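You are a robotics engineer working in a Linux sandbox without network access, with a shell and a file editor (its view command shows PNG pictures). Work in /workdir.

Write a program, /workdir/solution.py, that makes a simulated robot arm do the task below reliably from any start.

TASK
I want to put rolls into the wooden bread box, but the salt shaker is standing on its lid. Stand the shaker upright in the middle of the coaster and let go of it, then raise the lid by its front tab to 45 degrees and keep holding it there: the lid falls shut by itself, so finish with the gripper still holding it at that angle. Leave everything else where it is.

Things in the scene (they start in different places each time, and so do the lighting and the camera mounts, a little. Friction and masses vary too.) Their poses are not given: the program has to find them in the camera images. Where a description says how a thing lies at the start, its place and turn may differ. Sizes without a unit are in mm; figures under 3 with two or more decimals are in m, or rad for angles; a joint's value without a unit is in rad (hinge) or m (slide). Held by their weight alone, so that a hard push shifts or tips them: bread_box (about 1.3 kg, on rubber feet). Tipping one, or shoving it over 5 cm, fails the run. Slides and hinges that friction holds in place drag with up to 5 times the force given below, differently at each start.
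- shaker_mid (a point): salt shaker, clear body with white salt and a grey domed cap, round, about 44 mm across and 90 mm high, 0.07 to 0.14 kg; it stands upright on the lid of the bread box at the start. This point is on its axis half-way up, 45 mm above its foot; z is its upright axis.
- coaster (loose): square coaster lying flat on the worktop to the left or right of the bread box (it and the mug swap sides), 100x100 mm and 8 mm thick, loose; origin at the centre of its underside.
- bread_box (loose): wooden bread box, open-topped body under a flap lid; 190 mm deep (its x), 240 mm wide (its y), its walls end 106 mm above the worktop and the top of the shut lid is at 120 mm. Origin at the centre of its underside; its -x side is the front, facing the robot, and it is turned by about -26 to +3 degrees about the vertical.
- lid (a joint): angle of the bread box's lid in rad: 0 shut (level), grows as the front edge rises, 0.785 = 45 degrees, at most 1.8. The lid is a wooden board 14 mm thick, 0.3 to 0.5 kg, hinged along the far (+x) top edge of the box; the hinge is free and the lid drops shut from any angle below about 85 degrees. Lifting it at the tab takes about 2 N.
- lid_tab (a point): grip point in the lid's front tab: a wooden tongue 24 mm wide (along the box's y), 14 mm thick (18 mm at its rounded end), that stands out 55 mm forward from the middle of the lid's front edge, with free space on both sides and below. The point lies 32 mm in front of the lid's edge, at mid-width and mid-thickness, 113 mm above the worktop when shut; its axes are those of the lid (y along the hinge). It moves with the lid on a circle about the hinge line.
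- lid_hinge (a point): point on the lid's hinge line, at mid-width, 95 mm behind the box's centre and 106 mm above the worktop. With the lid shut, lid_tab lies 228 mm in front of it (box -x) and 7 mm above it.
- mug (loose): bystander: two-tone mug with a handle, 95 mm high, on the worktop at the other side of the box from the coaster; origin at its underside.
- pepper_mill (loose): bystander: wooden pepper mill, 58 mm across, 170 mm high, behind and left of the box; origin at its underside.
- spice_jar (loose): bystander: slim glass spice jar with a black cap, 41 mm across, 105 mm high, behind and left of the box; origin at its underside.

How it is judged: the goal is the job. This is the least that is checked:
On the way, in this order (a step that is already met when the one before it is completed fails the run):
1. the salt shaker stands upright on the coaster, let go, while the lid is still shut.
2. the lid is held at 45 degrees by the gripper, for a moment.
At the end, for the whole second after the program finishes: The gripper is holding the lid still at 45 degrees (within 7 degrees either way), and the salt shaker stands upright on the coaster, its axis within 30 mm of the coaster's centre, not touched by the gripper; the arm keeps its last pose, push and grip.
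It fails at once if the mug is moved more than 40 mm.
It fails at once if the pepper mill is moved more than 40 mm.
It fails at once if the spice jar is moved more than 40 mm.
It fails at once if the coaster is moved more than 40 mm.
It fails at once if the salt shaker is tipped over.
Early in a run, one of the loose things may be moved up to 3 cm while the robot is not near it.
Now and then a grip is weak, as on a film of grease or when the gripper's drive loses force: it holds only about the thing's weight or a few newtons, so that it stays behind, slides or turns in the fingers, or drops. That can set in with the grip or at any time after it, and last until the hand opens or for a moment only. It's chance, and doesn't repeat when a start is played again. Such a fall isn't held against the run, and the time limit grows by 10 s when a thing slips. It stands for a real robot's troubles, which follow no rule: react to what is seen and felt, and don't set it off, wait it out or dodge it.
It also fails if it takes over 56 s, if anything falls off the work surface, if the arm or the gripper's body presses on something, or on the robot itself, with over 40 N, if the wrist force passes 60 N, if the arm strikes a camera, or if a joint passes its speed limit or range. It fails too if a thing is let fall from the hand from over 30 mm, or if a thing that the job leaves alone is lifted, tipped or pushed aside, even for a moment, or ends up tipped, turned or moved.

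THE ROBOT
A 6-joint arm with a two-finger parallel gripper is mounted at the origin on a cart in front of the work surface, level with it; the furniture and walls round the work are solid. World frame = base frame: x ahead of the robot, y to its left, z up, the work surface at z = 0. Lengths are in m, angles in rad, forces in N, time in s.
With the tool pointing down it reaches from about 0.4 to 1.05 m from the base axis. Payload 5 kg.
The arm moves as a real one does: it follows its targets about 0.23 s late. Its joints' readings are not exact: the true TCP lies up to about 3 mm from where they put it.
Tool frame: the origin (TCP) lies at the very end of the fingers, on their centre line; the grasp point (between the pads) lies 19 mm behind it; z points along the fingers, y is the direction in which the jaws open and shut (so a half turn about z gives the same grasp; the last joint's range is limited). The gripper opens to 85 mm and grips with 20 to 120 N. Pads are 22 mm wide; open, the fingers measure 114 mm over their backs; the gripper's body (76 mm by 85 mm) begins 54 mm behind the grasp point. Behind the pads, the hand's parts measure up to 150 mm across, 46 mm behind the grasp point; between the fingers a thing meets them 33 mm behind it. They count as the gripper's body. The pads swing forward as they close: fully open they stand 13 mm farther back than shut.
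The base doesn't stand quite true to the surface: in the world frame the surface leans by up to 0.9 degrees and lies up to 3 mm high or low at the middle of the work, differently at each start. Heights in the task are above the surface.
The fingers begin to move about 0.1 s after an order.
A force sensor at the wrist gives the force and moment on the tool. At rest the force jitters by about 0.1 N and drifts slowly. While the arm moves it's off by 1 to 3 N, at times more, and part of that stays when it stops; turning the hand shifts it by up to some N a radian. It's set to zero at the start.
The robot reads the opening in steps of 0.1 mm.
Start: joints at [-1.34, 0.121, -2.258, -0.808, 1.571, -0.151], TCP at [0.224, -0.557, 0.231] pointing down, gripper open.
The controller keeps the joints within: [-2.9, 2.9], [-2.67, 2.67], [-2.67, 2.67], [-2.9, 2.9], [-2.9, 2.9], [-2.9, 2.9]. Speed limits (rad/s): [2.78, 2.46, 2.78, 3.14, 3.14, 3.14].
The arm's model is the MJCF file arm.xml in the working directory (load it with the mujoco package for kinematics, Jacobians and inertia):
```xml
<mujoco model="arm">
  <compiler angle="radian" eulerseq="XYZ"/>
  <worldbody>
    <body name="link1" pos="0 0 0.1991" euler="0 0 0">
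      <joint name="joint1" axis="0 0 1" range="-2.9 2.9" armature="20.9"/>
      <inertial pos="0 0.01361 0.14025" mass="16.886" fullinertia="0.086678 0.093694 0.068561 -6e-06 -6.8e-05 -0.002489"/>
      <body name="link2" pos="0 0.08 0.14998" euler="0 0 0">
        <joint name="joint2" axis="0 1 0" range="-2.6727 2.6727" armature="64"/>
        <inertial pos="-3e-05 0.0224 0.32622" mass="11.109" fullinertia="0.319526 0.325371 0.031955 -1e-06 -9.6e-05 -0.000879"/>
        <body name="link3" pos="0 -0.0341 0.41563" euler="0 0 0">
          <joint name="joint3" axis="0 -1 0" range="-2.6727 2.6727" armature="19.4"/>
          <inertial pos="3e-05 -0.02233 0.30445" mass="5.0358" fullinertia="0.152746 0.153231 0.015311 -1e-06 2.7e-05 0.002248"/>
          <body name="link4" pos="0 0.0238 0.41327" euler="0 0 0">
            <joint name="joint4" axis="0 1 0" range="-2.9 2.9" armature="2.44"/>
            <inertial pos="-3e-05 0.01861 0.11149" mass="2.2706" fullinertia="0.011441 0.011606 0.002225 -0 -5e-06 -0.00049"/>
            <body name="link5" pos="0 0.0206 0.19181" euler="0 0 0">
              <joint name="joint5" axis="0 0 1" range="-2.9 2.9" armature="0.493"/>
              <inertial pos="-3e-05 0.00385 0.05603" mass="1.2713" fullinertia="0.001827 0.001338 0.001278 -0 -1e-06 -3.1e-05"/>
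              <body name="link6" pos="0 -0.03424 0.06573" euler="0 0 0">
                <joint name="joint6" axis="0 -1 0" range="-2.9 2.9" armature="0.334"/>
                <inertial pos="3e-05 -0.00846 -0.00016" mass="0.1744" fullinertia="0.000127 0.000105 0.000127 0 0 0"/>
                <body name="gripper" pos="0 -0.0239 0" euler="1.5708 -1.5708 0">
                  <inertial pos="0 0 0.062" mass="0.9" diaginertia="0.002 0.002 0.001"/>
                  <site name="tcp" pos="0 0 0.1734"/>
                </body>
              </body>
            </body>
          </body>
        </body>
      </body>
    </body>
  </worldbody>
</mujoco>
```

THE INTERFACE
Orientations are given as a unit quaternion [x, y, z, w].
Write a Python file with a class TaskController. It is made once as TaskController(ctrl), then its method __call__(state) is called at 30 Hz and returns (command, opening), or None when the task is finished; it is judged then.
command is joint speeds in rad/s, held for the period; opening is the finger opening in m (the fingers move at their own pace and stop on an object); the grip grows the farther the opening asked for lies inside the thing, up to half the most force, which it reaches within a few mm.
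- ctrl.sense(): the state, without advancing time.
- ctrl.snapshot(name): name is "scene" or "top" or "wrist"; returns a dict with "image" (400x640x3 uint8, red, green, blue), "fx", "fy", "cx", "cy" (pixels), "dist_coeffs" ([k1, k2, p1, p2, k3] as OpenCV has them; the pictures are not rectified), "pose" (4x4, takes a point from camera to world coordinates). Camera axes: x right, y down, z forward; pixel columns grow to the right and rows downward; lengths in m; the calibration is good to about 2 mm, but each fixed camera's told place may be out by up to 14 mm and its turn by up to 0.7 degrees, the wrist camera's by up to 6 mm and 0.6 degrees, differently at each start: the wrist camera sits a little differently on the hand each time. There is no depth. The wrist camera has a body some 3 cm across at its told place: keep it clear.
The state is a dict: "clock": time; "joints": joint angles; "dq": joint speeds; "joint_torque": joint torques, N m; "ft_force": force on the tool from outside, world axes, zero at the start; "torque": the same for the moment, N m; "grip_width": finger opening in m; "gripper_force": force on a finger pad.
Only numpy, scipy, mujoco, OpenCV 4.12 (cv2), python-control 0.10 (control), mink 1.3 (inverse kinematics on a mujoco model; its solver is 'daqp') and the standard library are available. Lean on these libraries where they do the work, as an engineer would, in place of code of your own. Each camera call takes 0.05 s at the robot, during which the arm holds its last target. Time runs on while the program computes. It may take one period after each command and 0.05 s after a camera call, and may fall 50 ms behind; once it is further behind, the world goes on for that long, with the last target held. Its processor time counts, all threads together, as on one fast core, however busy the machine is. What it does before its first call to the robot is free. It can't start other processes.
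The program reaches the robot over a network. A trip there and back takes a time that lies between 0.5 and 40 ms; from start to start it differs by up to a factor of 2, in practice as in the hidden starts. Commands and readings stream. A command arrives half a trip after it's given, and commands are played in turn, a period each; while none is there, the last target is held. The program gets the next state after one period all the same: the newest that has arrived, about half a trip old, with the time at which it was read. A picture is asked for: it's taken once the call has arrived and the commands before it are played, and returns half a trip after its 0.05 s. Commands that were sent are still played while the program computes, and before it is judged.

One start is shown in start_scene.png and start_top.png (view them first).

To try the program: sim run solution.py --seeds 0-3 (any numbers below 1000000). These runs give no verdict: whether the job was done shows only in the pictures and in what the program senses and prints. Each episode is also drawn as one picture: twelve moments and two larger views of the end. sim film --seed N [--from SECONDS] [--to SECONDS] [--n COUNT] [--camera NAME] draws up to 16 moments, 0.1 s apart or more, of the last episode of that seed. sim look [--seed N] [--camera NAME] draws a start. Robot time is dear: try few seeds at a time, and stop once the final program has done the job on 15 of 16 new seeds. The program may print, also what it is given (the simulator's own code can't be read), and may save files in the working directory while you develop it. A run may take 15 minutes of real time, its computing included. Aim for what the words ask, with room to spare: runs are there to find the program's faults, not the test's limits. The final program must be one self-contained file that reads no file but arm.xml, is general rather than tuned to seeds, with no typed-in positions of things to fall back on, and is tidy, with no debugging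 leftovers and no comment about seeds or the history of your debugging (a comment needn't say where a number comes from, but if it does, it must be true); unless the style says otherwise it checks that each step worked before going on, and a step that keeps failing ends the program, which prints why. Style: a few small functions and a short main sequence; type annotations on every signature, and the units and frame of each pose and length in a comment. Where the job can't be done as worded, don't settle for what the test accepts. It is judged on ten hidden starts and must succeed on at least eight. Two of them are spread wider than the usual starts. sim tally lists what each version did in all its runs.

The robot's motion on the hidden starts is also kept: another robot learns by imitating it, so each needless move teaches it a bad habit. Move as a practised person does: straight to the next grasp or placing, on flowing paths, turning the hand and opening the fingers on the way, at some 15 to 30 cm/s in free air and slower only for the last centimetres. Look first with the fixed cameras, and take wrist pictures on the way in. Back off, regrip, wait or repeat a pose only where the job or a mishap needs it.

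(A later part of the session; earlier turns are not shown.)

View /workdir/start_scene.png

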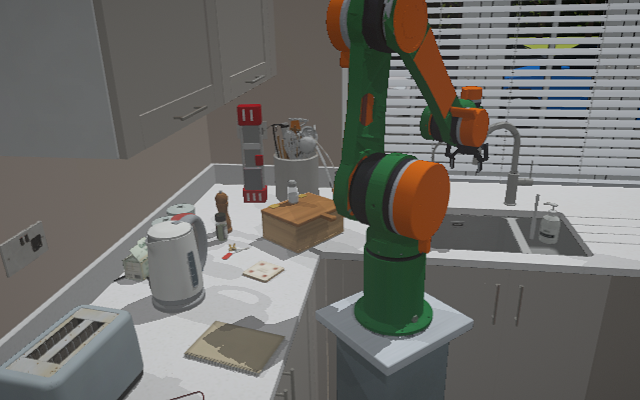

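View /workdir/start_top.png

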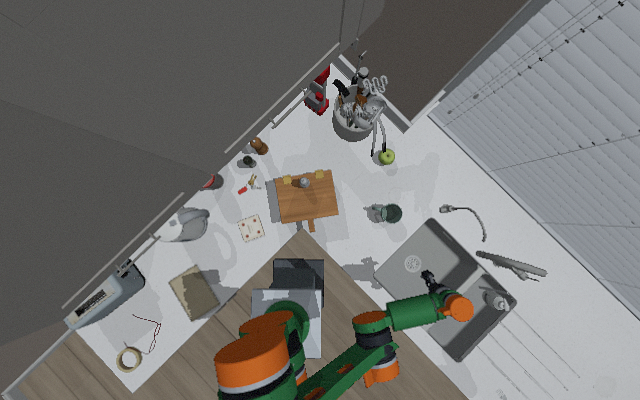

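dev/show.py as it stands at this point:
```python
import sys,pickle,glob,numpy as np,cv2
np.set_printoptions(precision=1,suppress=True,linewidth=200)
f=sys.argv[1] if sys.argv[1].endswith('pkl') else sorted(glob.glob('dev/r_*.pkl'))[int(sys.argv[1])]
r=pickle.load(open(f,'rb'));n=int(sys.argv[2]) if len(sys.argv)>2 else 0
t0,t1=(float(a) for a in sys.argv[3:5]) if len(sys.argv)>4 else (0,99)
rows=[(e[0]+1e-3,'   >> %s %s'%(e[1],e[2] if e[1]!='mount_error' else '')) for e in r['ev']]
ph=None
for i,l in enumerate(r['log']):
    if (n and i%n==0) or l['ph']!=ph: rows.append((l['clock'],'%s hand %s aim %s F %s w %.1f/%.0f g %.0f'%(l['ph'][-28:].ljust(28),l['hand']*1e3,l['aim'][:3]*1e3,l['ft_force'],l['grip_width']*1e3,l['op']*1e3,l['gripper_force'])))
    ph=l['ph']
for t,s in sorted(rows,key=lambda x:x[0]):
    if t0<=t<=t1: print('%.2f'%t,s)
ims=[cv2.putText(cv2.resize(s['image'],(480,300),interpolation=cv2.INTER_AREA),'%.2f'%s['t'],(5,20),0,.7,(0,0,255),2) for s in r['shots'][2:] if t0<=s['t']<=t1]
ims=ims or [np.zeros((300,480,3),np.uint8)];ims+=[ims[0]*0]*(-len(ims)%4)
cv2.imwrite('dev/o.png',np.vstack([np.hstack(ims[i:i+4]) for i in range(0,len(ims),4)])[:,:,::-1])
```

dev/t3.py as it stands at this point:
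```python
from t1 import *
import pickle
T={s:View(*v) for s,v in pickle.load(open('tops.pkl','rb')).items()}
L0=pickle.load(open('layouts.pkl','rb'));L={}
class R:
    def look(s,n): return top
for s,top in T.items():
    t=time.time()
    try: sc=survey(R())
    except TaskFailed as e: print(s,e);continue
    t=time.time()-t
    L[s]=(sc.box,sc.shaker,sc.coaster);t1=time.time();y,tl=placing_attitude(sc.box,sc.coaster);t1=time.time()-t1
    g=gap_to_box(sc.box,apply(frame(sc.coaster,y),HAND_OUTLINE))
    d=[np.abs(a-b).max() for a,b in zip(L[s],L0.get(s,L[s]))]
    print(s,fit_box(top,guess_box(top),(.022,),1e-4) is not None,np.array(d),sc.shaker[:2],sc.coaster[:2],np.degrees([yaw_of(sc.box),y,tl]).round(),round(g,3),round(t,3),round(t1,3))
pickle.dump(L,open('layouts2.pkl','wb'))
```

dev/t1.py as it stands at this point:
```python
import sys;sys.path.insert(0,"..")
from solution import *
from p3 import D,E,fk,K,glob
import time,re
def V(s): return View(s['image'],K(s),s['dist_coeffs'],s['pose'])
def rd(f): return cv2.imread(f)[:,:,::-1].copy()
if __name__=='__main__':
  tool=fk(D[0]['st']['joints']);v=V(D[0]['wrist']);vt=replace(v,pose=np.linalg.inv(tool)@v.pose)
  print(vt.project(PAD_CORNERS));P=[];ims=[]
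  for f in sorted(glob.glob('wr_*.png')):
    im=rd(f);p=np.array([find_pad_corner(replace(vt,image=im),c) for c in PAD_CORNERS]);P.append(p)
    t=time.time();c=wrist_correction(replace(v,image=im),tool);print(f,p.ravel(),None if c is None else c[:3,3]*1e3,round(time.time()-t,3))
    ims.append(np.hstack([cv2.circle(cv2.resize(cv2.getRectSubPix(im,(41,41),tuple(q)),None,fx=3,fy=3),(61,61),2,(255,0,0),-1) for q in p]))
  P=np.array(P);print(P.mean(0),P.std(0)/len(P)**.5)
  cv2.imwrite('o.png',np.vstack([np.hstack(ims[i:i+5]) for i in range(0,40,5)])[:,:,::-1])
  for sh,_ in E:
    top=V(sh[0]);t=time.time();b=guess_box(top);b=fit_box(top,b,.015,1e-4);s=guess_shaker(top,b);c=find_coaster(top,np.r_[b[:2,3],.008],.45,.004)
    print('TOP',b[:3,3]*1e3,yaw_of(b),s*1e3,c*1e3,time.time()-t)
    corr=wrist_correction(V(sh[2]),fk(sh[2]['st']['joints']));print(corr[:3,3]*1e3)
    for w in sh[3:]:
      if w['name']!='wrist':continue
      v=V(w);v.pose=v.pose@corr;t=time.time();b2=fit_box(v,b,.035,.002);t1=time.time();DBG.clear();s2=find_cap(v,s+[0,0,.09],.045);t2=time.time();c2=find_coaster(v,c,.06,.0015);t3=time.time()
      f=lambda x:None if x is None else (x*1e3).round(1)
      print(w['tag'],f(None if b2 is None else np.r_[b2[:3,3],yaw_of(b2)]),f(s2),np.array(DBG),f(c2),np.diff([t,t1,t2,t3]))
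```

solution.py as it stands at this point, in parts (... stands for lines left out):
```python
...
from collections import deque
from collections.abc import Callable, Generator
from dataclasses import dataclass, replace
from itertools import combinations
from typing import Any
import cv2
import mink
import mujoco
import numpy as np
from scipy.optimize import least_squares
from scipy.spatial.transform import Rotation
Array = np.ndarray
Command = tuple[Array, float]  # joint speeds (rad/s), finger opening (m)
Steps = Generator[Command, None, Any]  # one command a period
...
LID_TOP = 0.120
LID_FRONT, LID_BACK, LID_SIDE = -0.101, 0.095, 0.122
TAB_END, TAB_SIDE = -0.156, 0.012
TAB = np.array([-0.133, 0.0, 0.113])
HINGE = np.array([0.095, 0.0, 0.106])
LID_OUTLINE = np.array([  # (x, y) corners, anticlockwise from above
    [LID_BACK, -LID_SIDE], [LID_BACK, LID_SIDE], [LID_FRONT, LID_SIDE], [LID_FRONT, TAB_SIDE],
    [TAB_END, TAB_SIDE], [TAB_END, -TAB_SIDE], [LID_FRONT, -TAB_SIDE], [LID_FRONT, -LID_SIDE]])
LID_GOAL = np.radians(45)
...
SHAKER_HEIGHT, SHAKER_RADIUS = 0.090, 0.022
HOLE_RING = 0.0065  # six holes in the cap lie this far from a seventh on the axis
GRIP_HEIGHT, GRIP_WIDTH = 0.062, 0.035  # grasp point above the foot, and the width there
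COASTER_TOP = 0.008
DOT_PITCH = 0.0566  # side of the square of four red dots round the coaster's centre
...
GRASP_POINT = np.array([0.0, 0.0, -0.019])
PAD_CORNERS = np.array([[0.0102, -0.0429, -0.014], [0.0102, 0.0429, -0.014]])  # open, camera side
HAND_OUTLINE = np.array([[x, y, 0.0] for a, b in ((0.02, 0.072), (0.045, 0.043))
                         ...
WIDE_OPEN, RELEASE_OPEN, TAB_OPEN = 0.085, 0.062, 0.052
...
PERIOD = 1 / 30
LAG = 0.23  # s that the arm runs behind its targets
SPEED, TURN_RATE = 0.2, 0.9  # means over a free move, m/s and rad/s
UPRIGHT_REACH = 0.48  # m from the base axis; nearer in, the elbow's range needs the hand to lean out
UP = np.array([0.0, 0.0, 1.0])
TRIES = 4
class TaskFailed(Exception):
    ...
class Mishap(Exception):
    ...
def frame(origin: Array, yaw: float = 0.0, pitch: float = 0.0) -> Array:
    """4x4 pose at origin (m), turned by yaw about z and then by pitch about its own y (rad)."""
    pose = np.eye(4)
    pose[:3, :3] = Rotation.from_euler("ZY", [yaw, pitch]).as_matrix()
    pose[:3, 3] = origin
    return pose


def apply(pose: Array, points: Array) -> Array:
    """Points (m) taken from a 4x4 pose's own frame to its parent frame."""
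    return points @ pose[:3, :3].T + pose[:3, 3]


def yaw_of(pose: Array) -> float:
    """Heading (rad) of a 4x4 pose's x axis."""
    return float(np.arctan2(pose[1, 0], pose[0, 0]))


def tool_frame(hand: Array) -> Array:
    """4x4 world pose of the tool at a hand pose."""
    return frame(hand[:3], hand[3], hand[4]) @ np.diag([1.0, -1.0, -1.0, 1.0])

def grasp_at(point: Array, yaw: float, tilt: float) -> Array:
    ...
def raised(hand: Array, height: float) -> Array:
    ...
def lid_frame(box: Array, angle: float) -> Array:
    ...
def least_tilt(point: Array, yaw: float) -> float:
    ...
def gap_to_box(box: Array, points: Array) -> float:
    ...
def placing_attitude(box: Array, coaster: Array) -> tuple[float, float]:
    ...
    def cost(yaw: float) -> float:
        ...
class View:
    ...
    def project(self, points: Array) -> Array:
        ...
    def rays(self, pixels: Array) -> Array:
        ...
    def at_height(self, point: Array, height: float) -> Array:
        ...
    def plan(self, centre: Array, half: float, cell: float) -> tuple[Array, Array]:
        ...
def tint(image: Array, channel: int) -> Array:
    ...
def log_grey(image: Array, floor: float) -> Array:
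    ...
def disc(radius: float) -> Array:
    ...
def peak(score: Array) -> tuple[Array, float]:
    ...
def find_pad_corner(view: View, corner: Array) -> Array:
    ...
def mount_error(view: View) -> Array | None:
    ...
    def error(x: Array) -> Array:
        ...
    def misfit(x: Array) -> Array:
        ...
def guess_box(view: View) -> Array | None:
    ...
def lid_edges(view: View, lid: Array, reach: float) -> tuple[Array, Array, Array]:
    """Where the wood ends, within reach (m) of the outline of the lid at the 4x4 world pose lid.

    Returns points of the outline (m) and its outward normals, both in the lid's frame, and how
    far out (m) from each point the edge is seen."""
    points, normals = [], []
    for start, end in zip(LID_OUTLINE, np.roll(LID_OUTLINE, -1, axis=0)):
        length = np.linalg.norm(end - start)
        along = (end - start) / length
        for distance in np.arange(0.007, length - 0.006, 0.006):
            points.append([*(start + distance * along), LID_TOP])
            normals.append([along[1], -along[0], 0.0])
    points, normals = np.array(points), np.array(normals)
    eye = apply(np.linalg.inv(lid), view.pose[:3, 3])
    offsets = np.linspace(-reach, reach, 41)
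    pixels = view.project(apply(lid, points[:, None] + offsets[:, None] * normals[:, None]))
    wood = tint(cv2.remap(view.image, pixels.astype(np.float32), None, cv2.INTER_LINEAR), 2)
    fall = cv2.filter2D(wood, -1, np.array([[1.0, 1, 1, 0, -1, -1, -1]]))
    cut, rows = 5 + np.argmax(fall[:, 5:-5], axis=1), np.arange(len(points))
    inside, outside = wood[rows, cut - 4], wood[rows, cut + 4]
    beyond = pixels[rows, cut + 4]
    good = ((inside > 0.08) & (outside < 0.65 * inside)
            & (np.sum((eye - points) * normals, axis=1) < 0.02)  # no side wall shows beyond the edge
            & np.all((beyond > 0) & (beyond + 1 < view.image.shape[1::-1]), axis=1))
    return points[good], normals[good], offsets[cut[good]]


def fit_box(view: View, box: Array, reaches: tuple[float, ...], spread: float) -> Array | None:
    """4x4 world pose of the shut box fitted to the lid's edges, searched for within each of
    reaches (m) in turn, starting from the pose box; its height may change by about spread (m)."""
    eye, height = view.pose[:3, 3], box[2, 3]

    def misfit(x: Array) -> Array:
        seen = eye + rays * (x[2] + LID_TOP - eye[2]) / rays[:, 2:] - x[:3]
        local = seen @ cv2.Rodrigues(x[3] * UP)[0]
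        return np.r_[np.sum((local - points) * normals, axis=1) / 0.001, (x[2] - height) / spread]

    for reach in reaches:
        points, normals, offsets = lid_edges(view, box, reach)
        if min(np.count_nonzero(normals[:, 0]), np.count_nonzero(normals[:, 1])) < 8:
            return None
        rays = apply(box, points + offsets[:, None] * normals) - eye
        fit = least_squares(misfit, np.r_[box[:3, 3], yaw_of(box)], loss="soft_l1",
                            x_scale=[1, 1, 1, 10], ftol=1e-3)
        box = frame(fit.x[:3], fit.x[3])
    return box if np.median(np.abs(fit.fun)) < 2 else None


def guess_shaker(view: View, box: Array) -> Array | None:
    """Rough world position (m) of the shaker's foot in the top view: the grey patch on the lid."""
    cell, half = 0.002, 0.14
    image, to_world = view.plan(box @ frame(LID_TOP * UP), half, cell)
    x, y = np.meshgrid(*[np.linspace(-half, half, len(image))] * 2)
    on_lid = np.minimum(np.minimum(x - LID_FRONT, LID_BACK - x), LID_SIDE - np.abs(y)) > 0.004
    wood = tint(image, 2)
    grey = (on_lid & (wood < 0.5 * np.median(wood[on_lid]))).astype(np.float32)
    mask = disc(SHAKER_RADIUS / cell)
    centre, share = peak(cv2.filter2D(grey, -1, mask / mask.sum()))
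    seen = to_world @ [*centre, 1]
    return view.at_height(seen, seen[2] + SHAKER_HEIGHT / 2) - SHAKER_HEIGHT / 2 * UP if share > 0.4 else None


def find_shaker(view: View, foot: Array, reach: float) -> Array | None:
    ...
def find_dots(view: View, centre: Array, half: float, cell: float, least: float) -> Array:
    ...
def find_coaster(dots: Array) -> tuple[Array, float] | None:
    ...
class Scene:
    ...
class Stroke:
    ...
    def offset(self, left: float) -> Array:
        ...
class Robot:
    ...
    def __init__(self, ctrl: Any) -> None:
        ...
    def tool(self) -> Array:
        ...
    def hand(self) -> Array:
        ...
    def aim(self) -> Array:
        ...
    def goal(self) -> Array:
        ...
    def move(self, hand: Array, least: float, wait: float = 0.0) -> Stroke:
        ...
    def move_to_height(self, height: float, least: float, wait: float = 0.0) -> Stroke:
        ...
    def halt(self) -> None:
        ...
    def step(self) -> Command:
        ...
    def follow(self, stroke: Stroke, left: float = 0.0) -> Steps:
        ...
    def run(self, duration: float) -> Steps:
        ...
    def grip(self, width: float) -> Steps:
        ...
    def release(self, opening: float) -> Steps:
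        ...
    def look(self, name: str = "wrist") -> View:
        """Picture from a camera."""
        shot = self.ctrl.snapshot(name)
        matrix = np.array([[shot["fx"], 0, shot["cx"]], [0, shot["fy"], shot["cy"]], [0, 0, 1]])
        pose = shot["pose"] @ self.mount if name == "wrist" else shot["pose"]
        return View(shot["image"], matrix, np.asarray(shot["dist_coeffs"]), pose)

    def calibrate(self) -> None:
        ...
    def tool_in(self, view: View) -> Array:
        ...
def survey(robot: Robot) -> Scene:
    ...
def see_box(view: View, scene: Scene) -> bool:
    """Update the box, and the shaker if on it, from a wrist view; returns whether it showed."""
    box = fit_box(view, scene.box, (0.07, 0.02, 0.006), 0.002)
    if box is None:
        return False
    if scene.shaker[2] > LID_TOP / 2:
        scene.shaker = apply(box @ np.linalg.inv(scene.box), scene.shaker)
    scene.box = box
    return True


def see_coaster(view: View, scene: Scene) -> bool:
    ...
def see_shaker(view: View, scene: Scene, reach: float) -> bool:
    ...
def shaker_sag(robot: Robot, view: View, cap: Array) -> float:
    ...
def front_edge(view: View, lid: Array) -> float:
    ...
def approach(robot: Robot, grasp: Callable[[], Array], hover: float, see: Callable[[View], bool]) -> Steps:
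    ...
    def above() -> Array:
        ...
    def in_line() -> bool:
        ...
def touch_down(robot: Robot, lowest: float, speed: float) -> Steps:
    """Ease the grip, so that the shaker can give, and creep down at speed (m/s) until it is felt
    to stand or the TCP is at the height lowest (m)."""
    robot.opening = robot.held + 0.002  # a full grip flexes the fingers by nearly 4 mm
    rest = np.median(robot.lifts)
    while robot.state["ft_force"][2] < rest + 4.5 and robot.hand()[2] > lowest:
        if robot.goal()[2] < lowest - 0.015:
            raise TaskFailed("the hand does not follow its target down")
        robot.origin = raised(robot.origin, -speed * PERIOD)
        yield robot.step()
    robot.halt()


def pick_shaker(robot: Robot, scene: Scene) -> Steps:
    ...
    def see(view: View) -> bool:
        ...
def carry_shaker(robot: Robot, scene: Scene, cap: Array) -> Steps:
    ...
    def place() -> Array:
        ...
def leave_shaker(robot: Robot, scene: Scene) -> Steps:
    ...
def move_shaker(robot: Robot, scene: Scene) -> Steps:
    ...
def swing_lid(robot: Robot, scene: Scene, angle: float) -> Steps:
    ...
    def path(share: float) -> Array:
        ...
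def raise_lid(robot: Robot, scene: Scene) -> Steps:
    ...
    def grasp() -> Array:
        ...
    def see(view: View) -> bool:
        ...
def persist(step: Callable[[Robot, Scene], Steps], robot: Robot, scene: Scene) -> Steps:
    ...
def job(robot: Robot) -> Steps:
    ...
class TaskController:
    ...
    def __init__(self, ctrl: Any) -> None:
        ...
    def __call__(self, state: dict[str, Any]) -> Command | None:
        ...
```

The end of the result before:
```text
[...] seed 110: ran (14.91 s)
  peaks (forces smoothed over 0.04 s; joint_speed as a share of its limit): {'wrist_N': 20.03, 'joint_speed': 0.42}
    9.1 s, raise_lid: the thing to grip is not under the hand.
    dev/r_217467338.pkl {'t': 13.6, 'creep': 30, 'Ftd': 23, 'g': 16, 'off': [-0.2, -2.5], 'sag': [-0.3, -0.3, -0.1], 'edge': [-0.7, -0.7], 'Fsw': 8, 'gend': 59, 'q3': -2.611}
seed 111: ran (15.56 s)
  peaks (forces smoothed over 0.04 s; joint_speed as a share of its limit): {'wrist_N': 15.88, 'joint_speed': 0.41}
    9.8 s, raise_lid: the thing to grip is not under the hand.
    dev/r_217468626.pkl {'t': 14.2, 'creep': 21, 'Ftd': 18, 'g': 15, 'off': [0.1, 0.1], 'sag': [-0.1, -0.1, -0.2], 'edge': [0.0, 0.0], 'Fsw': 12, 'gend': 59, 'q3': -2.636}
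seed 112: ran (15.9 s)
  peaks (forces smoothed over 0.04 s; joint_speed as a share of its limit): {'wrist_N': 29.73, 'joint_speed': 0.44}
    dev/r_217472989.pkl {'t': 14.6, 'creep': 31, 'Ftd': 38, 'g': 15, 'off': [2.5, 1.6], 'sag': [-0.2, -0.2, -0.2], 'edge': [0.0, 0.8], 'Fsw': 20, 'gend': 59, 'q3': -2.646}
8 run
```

```bash
cd /workdir; for f in 217428662 217428920 217467338 217468626; do python dev/show.py dev/r_$f.pkl 0 | grep -e fit_box; echo; done;  python dev/show.py dev/r_217428662.pkl 0 8 12 >/dev/null; python dev/show.py dev/r_217472989.pkl 1 | grep -B6 -A6 "leave_shaker/release" | head -20 | cut -c1-170;python dev/show.py dev/r_217428662.pkl 0 8 12 >/dev/null
```

View /workdir/dev/o.png

```text
0.00    >> fit_box [ 549.2  -87.2   -0.1 -350.7]
2.47    >> fit_box [ 562.2  -94.3   -1.9 -361.6]
2.82    >> fit_box [ 562.4  -94.4   -1.8 -360. ]
3.31    >> fit_box [ 562.3  -94.4   -1.8 -360.6]
9.95    >> fit_box [ 517.1  -84.2  -60.  -362.1]
10.47    >> fit_box [ 563.5  -93.7   -0.8 -359.8]
10.98    >> fit_box [ 563.6  -93.7   -0.5 -359.6]
11.50    >> fit_box [ 563.9  -93.5   -0.1 -359.2]

0.00    >> fit_box [ 591.3  -92.2   -0.1 -289.2]
2.40    >> fit_box [ 593.7  -82.9   -1.3 -277.8]
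2.76    >> fit_box [ 593.6  -86.1    0.5 -284.9]
3.24    >> fit_box [ 592.5  -85.6   -1.6 -287.8]
9.42    >> fit_box [ 581.7  -82.4  -22.  -287.3]
9.93    >> fit_box [ 593.3  -85.    -0.4 -286.9]
10.45    >> fit_box [ 593.4  -84.9   -0.2 -286.7]
10.97    >> fit_box [ 593.2  -84.8   -0.4 -287. ]

0.00    >> fit_box [ 524.4 -262.7   -0.1 -144.4]
1.77    >> fit_box [ 547.2 -266.4   -4.3 -154.1]
2.29    >> fit_box [ 547.2 -264.7   -2.5 -149. ]
8.60    >> fit_box [ 568.5 -278.2   43.  -218.3]
9.12    >> fit_box [ 548.7 -263.2   -1.5 -145.5]
9.63    >> fit_box [ 548.6 -263.1   -1.6 -146.5]
10.15    >> fit_box [ 548.4 -262.7   -1.6 -146.8]

0.00    >> fit_box [ 496.5 -307.9   -0.  -607.1]
1.90    >> fit_box [ 493.5 -298.3    0.8 -599.8]
2.26    >> fit_box [ 493.3 -298.6    1.6 -601.9]
2.74    >> fit_box [ 493.7 -298.8    2.4 -600.9]
9.25    >> fit_box [ 510.  -324.     0.1 -802.2]
9.77    >> fit_box [ 495.7 -298.7    2.5 -601.4]
10.28    >> fit_box [ 495.9 -298.6    2.6 -601.2]
10.80    >> fit_box [ 495.9 -298.5    2.7 -601.9]

8.56 aker/carry_shaker/touch_down hand [380.  200.3  46.    0.2 168.5] aim [379.3 200.   42.8] F [-0.3 -0.1 -0.4] w 36.8/37 g 15
8.59 aker/carry_shaker/touch_down hand [380.  200.3  45.7   0.1 168.2] aim [379.3 200.   42.4] F [-0.1 -0.2 -0.5] w 36.8/37 g 15
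8.62 aker/carry_shaker/touch_down hand [380.  200.3  45.3   0.1 168. ] aim [379.3 200.   42. ] F [-0.1 -0.2 -0.6] w 36.8/37 g 15
8.66 aker/carry_shaker/touch_down hand [380.  200.3  44.9   0.1 167.8] aim [379.3 200.   41.6] F [ 0.2 -0.1 -0.4] w 36.8/37 g 15
8.69 aker/carry_shaker/touch_down hand [380.  200.3  44.5   0.1 167.6] aim [379.3 200.   41.2] F [-0.1  0.1 -0.6] w 36.8/37 g 15
8.72 aker/carry_shaker/touch_down hand [380.  200.2  44.1   0.1 167.5] aim [379.3 200.   40.8] F [-0.3  0.  -0.5] w 36.8/37 g 15
8.76 _shaker/leave_shaker/release hand [380.  200.3  43.8   0.1 167.3] aim [380.  200.3  43.8] F [-1.4  0.4  6.4] w 36.8/62 g 16
8.79 _shaker/leave_shaker/release hand [380.2 200.4  43.5   0.  166.5] aim [380.  200.3  43.8] F [-3.2  0.  20.9] w 36.8/62 g 18
8.82 _shaker/leave_shaker/release hand [380.5 200.5  43.4  -0.  165.4] aim [380.  200.3  43.8] F [-5.3 -0.9 30. ] w 36.8/62 g 19
8.86 _shaker/leave_shaker/release hand [380.7 200.6  43.3   0.  164.6] aim [380.  200.3  43.8] F [-7.1 -1.6 38.3] w 36.8/62 g 20
8.89 _shaker/leave_shaker/release hand [380.5 200.5  43.   -0.  165.5] aim [380.  200.3  43.8] F [-0.2  0.2  0.3] w 40.4/62 g 0
8.93 _shaker/leave_shaker/release hand [380.2 200.4  42.7  -0.  166.8] aim [380.  200.3  43.8] F [-0.4  0.3  0.1] w 45.2/62 g 0
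8.96 e_shaker/leave_shaker/follow hand [380.  200.3  42.5  -0.  167.7] aim [380.  200.3  44.5] F [-0.3  0.1 -0.1] w 50.1/62 g 0
8.99 e_shaker/leave_shaker/follow hand [379.9 200.3  42.5  -0.1 168.1] aim [380.  200.3  46.5] F [-0.  -0.2 -0.2] w 55.0/62 g 0
9.03 e_shaker/leave_shaker/follow hand [379.9 200.3  42.7  -0.  168. ] aim [380.  200.3  49.6] F [-0.4  0.2  0.2] w 59.9/62 g 0
9.06 e_shaker/leave_shaker/follow hand [380.  200.4  43.   -0.1 167.8] aim [380.  200.3  53.9] F [-0.1 -0.1 -0.2] w 61.8/62 g 0
9.09 e_shaker/leave_shaker/follow hand [380.  200.3  43.3  -0.  168. ] aim [380.  200.3  59. ] F [ 0.2 -0.1 -0.3] w 62.0/62 g 0
9.12 e_shaker/leave_shaker/follow hand [379.8 200.3  43.6  -0.1 169.2] aim [380.  200.3  64.8] F [-0.1  0.2 -0.3] w 62.0/62 g 0
```

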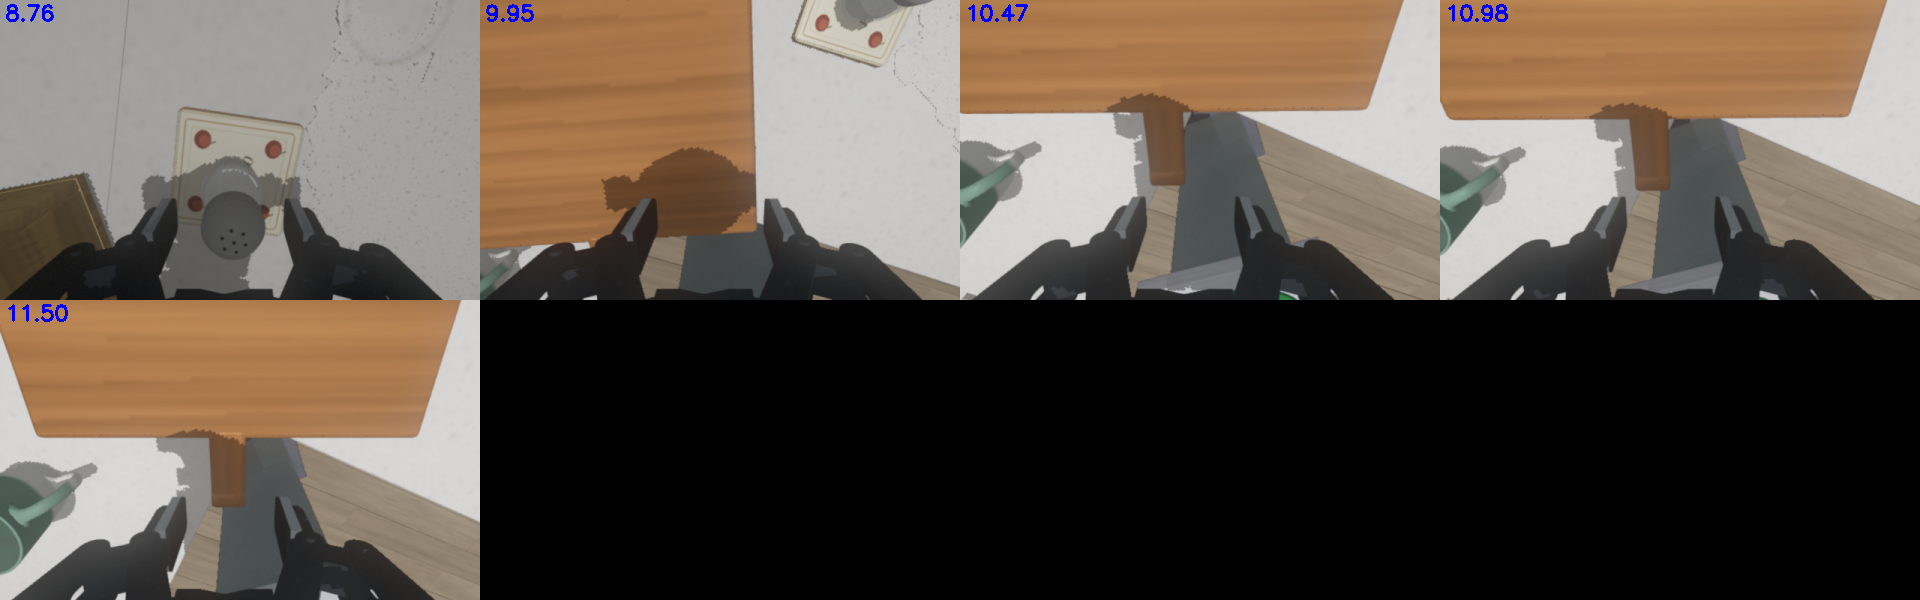

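```bash
cd /workdir; python - <<'E'
s=open('solution.py').read()
def rep(a,b):
    global s
    assert s.count(a)==1,a
    s=s.replace(a,b)
rep('''    pose: Array

    def project''','''    pose: Array
    fingers: Array  # mask of the pixels that the gripper may cover

    def project''')
rep('''    beyond = pixels[rows, cut + 4]
''','''    hidden = cv2.remap(view.fingers, pixels, None, cv2.INTER_NEAREST, borderValue=1)[rows, cut + 4]
''')
rep('''    pixels = view.project(apply(lid, points[:, None] + offsets[:, None] * normals[:, None]))
    wood = tint(cv2.remap(view.image, pixels.astype(np.float32), None''','''    pixels = view.project(apply(lid, points[:, None] + offsets[:, None] * normals[:, None])).astype(np.float32)
    wood = tint(cv2.remap(view.image, pixels, None''')
rep('''    good = ((inside > 0.08) & (outside < 0.65 * inside)
            & (np.sum((eye - points) * normals, axis=1) < 0.02)  # no side wall shows beyond the edge
            & np.all((beyond > 0) & (beyond + 1 < view.image.shape[1::-1]), axis=1))
''','''    sheer = np.sum((eye - points) * normals, axis=1) < 0.02  # no side wall shows beyond the edge
    good = (inside > 0.08) & (outside < 0.65 * inside) & (hidden == 0) & sheer
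''')
a=s.index("def fit_box(");b=s.index("def guess_shaker")
s=s[:a]+'''def fit_box(view: View, box: Array, reaches: tuple[float, ...], spread: float) -> Array | None:
    """4x4 world pose of the shut box fitted to the lid's edges, searched for within each of
    reaches (m) in turn, starting from the pose box; its height may change by about spread (m)."""
    eye, height = view.pose[:3, 3], box[2, 3]
    bound = np.array([np.inf, np.inf, 0.01, np.inf])

    def misfit(x: Array) -> Array:
        seen = eye + rays * (x[2] + LID_TOP - eye[2]) / rays[:, 2:] - x[:3]
        local = seen @ cv2.Rodrigues(x[3] * UP)[0]
        return np.r_[np.sum((local - points) * normals, axis=1) / 0.001, (x[2] - height) / spread]

    for reach in reaches:
        points, normals, offsets = lid_edges(view, box, reach)
        rays = apply(box, points + offsets[:, None] * normals) - eye
        fit = least_squares(misfit, np.r_[box[:3, 3], yaw_of(box)], bounds=(-bound, bound),
                            loss="soft_l1", x_scale=[1, 1, 1, 10], ftol=1e-3)
        box = frame(fit.x[:3], fit.x[3])
    close = np.abs(fit.fun[:-1]) < 2
    support = np.count_nonzero(normals[close, :2], axis=0)  # edge points across and along the box
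    return box if support.min() >= 10 and support.sum() >= 32 and close.mean() > 0.7 else None


'''+s[b:]
rep('''        pose = shot["pose"] @ self.mount if name == "wrist" else shot["pose"]
        return View(shot["image"], matrix, np.asarray(shot["dist_coeffs"]), pose)
''','''        fingers = np.zeros(shot["image"].shape[:2], np.uint8)
        view = View(shot["image"], matrix, np.asarray(shot["dist_coeffs"]), shot["pose"], fingers)
        if name == "wrist":
            view.pose = view.pose @ self.mount
            inner = self.state["grip_width"] / 2 - 0.005
            for side in (-1, 1):
                cover = [[x, side * y, -0.008] for x, y in ((0.015, inner), (0.015, 0.2), (-0.1, 0.2), (-0.1, inner))]
                pixels = view.project(apply(self.tool_in(view), np.array(cover)))
                cv2.fillConvexPoly(fingers, pixels.astype(np.int32), 1)
        return view
''')
rep('''    box = fit_box(view, scene.box, (0.07, 0.02, 0.006), 0.002)
    if box is None:
        return False
''','''    for reaches in ((0.012, 0.006), (0.07, 0.02, 0.006)):
        box = fit_box(view, scene.box, reaches, 0.002)
        if box is not None:
            break
    else:
        return False
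''')
rep("robot.held + 0.002  #","robot.held + 0.0025  #")
open('solution.py','w').write(s)
E
cd dev; sed -i "s/s\['dist_coeffs'\],s\['pose'\])/s['dist_coeffs'],s['pose'],np.zeros((400,640),np.uint8))/" t1.py; sed -i 's/View(\*v)/View(*v,np.zeros((400,640),np.uint8))/' t3.py; cat > t7.py <<'E'
from t1 import *
import pickle
class C:
    def sense(s): return {'joints':np.array([-1.34, 0.121, -2.258, -0.808, 1.571, -0.151])}
    def snapshot(s,n): return s.shot
c=C();rb=Robot(c);rng=np.random.default_rng(0)
def views(r):
    rb.mount,rb.wrist=r['mount'],r['wrist']
    for s in r['shots'][2:]:
        l=min(r['log'],key=lambda l:abs(l['clock']-s['t']));rb.state=l;c.shot=s
        yield s['t'],rb.look()
if __name__=='__main__':
 tm=[];ims=[]
 for f in sorted(glob.glob('r_*.pkl')):
    r=pickle.load(open(f,'rb'));ev=[e for e in r['ev'] if e[1]=='fit_box'];x=ev[-1][2]/1e3;ts=[e[0] for e in ev];o=[]
    for t,v in views(r):
        if round(t,2) not in ts: continue
        res=''
        for k in range(9):
            a=rng.uniform(0,6.28);m=[0.002,.005,.01,.015,.02,.025,.03,.04,.05][k]
            sc=Scene(frame(x[:3]+m*np.array([np.cos(a),np.sin(a),0]),x[3]+rng.normal()*m*.7),np.zeros(3),np.zeros(3));t0=time.time()
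            ok=see_box(v,sc);tm.append(time.time()-t0);e=np.linalg.norm(apply(sc.box,TAB)-apply(frame(x[:3],x[3]),TAB))*1e3
            res+='-' if not ok else str(min(int(e),9))
        o.append(res)
        if len(ims)<12 and t>8: im=v.image.copy();im[v.fingers>0]//=2;im[v.fingers>0,2]+=100;ims.append(cv2.resize(im,(400,250)))
    print(f,*o)
 print(np.percentile(tm,[50,90,100]));cv2.imwrite('o.png',np.vstack([np.hstack(ims[i:i+4]) for i in (0,4,8)])[:,:,::-1])
E
python t7.py; python t3.py | grep -v True
```

View /workdir/dev/o.png

```text
r_216714058.pkl 222232222 222222222 --------- 000000000
r_216719578.pkl 111111111 222212222 000000000
r_217030021.pkl --------- --------- 111111111 000000000
r_217051263.pkl --------- 323-2--5- 221012212 000000000
r_217194253.pkl --9-9-9-- 222222222 --------- 000000000
r_217195087.pkl 333333333 111211111 000000000 000000000
r_217200338.pkl 111111111 101000000 000000000 000000000
r_217215433.pkl --------- --------- 000340010 111111111 --------- 000000000
r_217244874.pkl ---5----- 222222222 7777-7-87 222222222 000000000
r_217291199.pkl 111111111 000000000
r_217428662.pkl 333333333 222222222 222222222 000000000 000000000 000000000 000000000
r_217428893.pkl 4---43333 000020000 --------- 111111111 000000000
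r_217428920.pkl --------- 222222222 222122222 --------- 000000000 000000000 000000000
r_217429233.pkl --------- 333433333 --------- 000000000
r_217466659.pkl 333333333 111111111 000000000 --------- 000000000
r_217467338.pkl --------- 222222232 --------- 000000000 000000000 000000000
r_217468626.pkl 333333333 323263333 222262222 222229222 000000000 000000000 000000000
r_217472989.pkl 22-22--72 222522222 111117111 --------- 43343444- 000000000
[0.042 0.056 0.466]
5 False [0.    0.001 0.001] [ 0.597 -0.195] [ 0.556 -0.422] [-33. -62.   0.] 0.024 0.018 0.002
7 False [0.008 0.001 0.   ] [ 0.583 -0.21 ] [0.389 0.189] [-47.   0.  11.] 0.193 0.019 0.002
9 False [0. 0. 0.] [ 0.602 -0.063] [ 0.389 -0.305] [ -3. -33.   0.] 0.026 0.019 0.003
12 False [0.001 0.    0.001] [ 0.625 -0.053] [0.391 0.232] [-30.   0.   6.] 0.211 0.022 0.003
13 False [0.003 0.    0.001] [ 0.515 -0.197] [0.51  0.159] [-8.  0.  0.] 0.169 0.021 0.003
17 False [0.01  0.    0.001] [0.548 0.003] [0.396 0.156] [-2.  0. 12.] 0.06 0.022 0.002
25 False [0.005 0.    0.001] [ 0.539 -0.21 ] [ 0.396 -0.453] [-12. -84.   0.] 0.024 0.019 0.002
27 False [0.002 0.    0.   ] [ 0.568 -0.163] [0.448 0.05 ] [-2.  0.  6.] 0.054 0.023 0.002
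28 False [0.003 0.    0.   ] [ 0.509 -0.244] [0.489 0.072] [-35.   0.   0.] 0.062 0.016 0.002
31 False [0.003 0.001 0.001] [ 0.497 -0.214] [0.497 0.019] [-29.   5.   0.] 0.023 0.019 0.002
36 False [0.017 0.    0.001] [ 0.582 -0.166] [0.432 0.136] [-18.   0.   6.] 0.042 0.019 0.002
38 False [0. 0. 0.] [ 0.558 -0.277] [0.449 0.234] [-17.   0.   0.] 0.287 0.019 0.002
39 False [0.004 0.    0.   ] [ 0.628 -0.045] [ 0.446 -0.321] [-11. -36.   0.] 0.084 0.017 0.002
41 False [0. 0. 0.] [ 0.534 -0.023] [0.379 0.251] [18.  0.  6.] 0.167 0.02 0.002
42 False [0.011 0.    0.   ] [ 0.617 -0.175] [ 0.434 -0.424] [-22. -44.   0.] 0.092 0.017 0.002
44 False [0.002 0.    0.   ] [ 0.535 -0.249] [ 0.529 -0.464] [  4. -41.   0.] 0.026 0.021 0.002
47 False [0. 0. 0.] [ 0.65  -0.108] [0.415 0.236] [9. 0. 1.] 0.094 0.02 0.003
53 False [0.001 0.    0.   ] [ 0.515 -0.148] [ 0.522 -0.432] [  9. -40.   0.] 0.026 0.018 0.002
55 False [0. 0. 0.] [ 0.646 -0.208] [ 0.434 -0.406] [ -8. -43.   0.] 0.08 0.022 0.002
57 False [0.001 0.    0.001] [ 0.606 -0.071] [ 0.486 -0.484] [ -9. -45.   0.] 0.183 0.02 0.003
60 False [0. 0. 0.] [ 0.486 -0.411] [0.405 0.203] [-29.   0.   6.] 0.285 0.02 0.002
61 False [0. 0. 0.] [ 0.502 -0.191] [0.463 0.155] [-17.   0.   0.] 0.164 0.018 0.002
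64 False [0.004 0.    0.   ] [ 0.609 -0.134] [0.516 0.092] [-8.  0.  0.] 0.041 0.019 0.002
65 False [0.001 0.    0.001] [ 0.489 -0.158] [ 0.495 -0.382] [ -4. -38.   0.] 0.036 0.018 0.002
```

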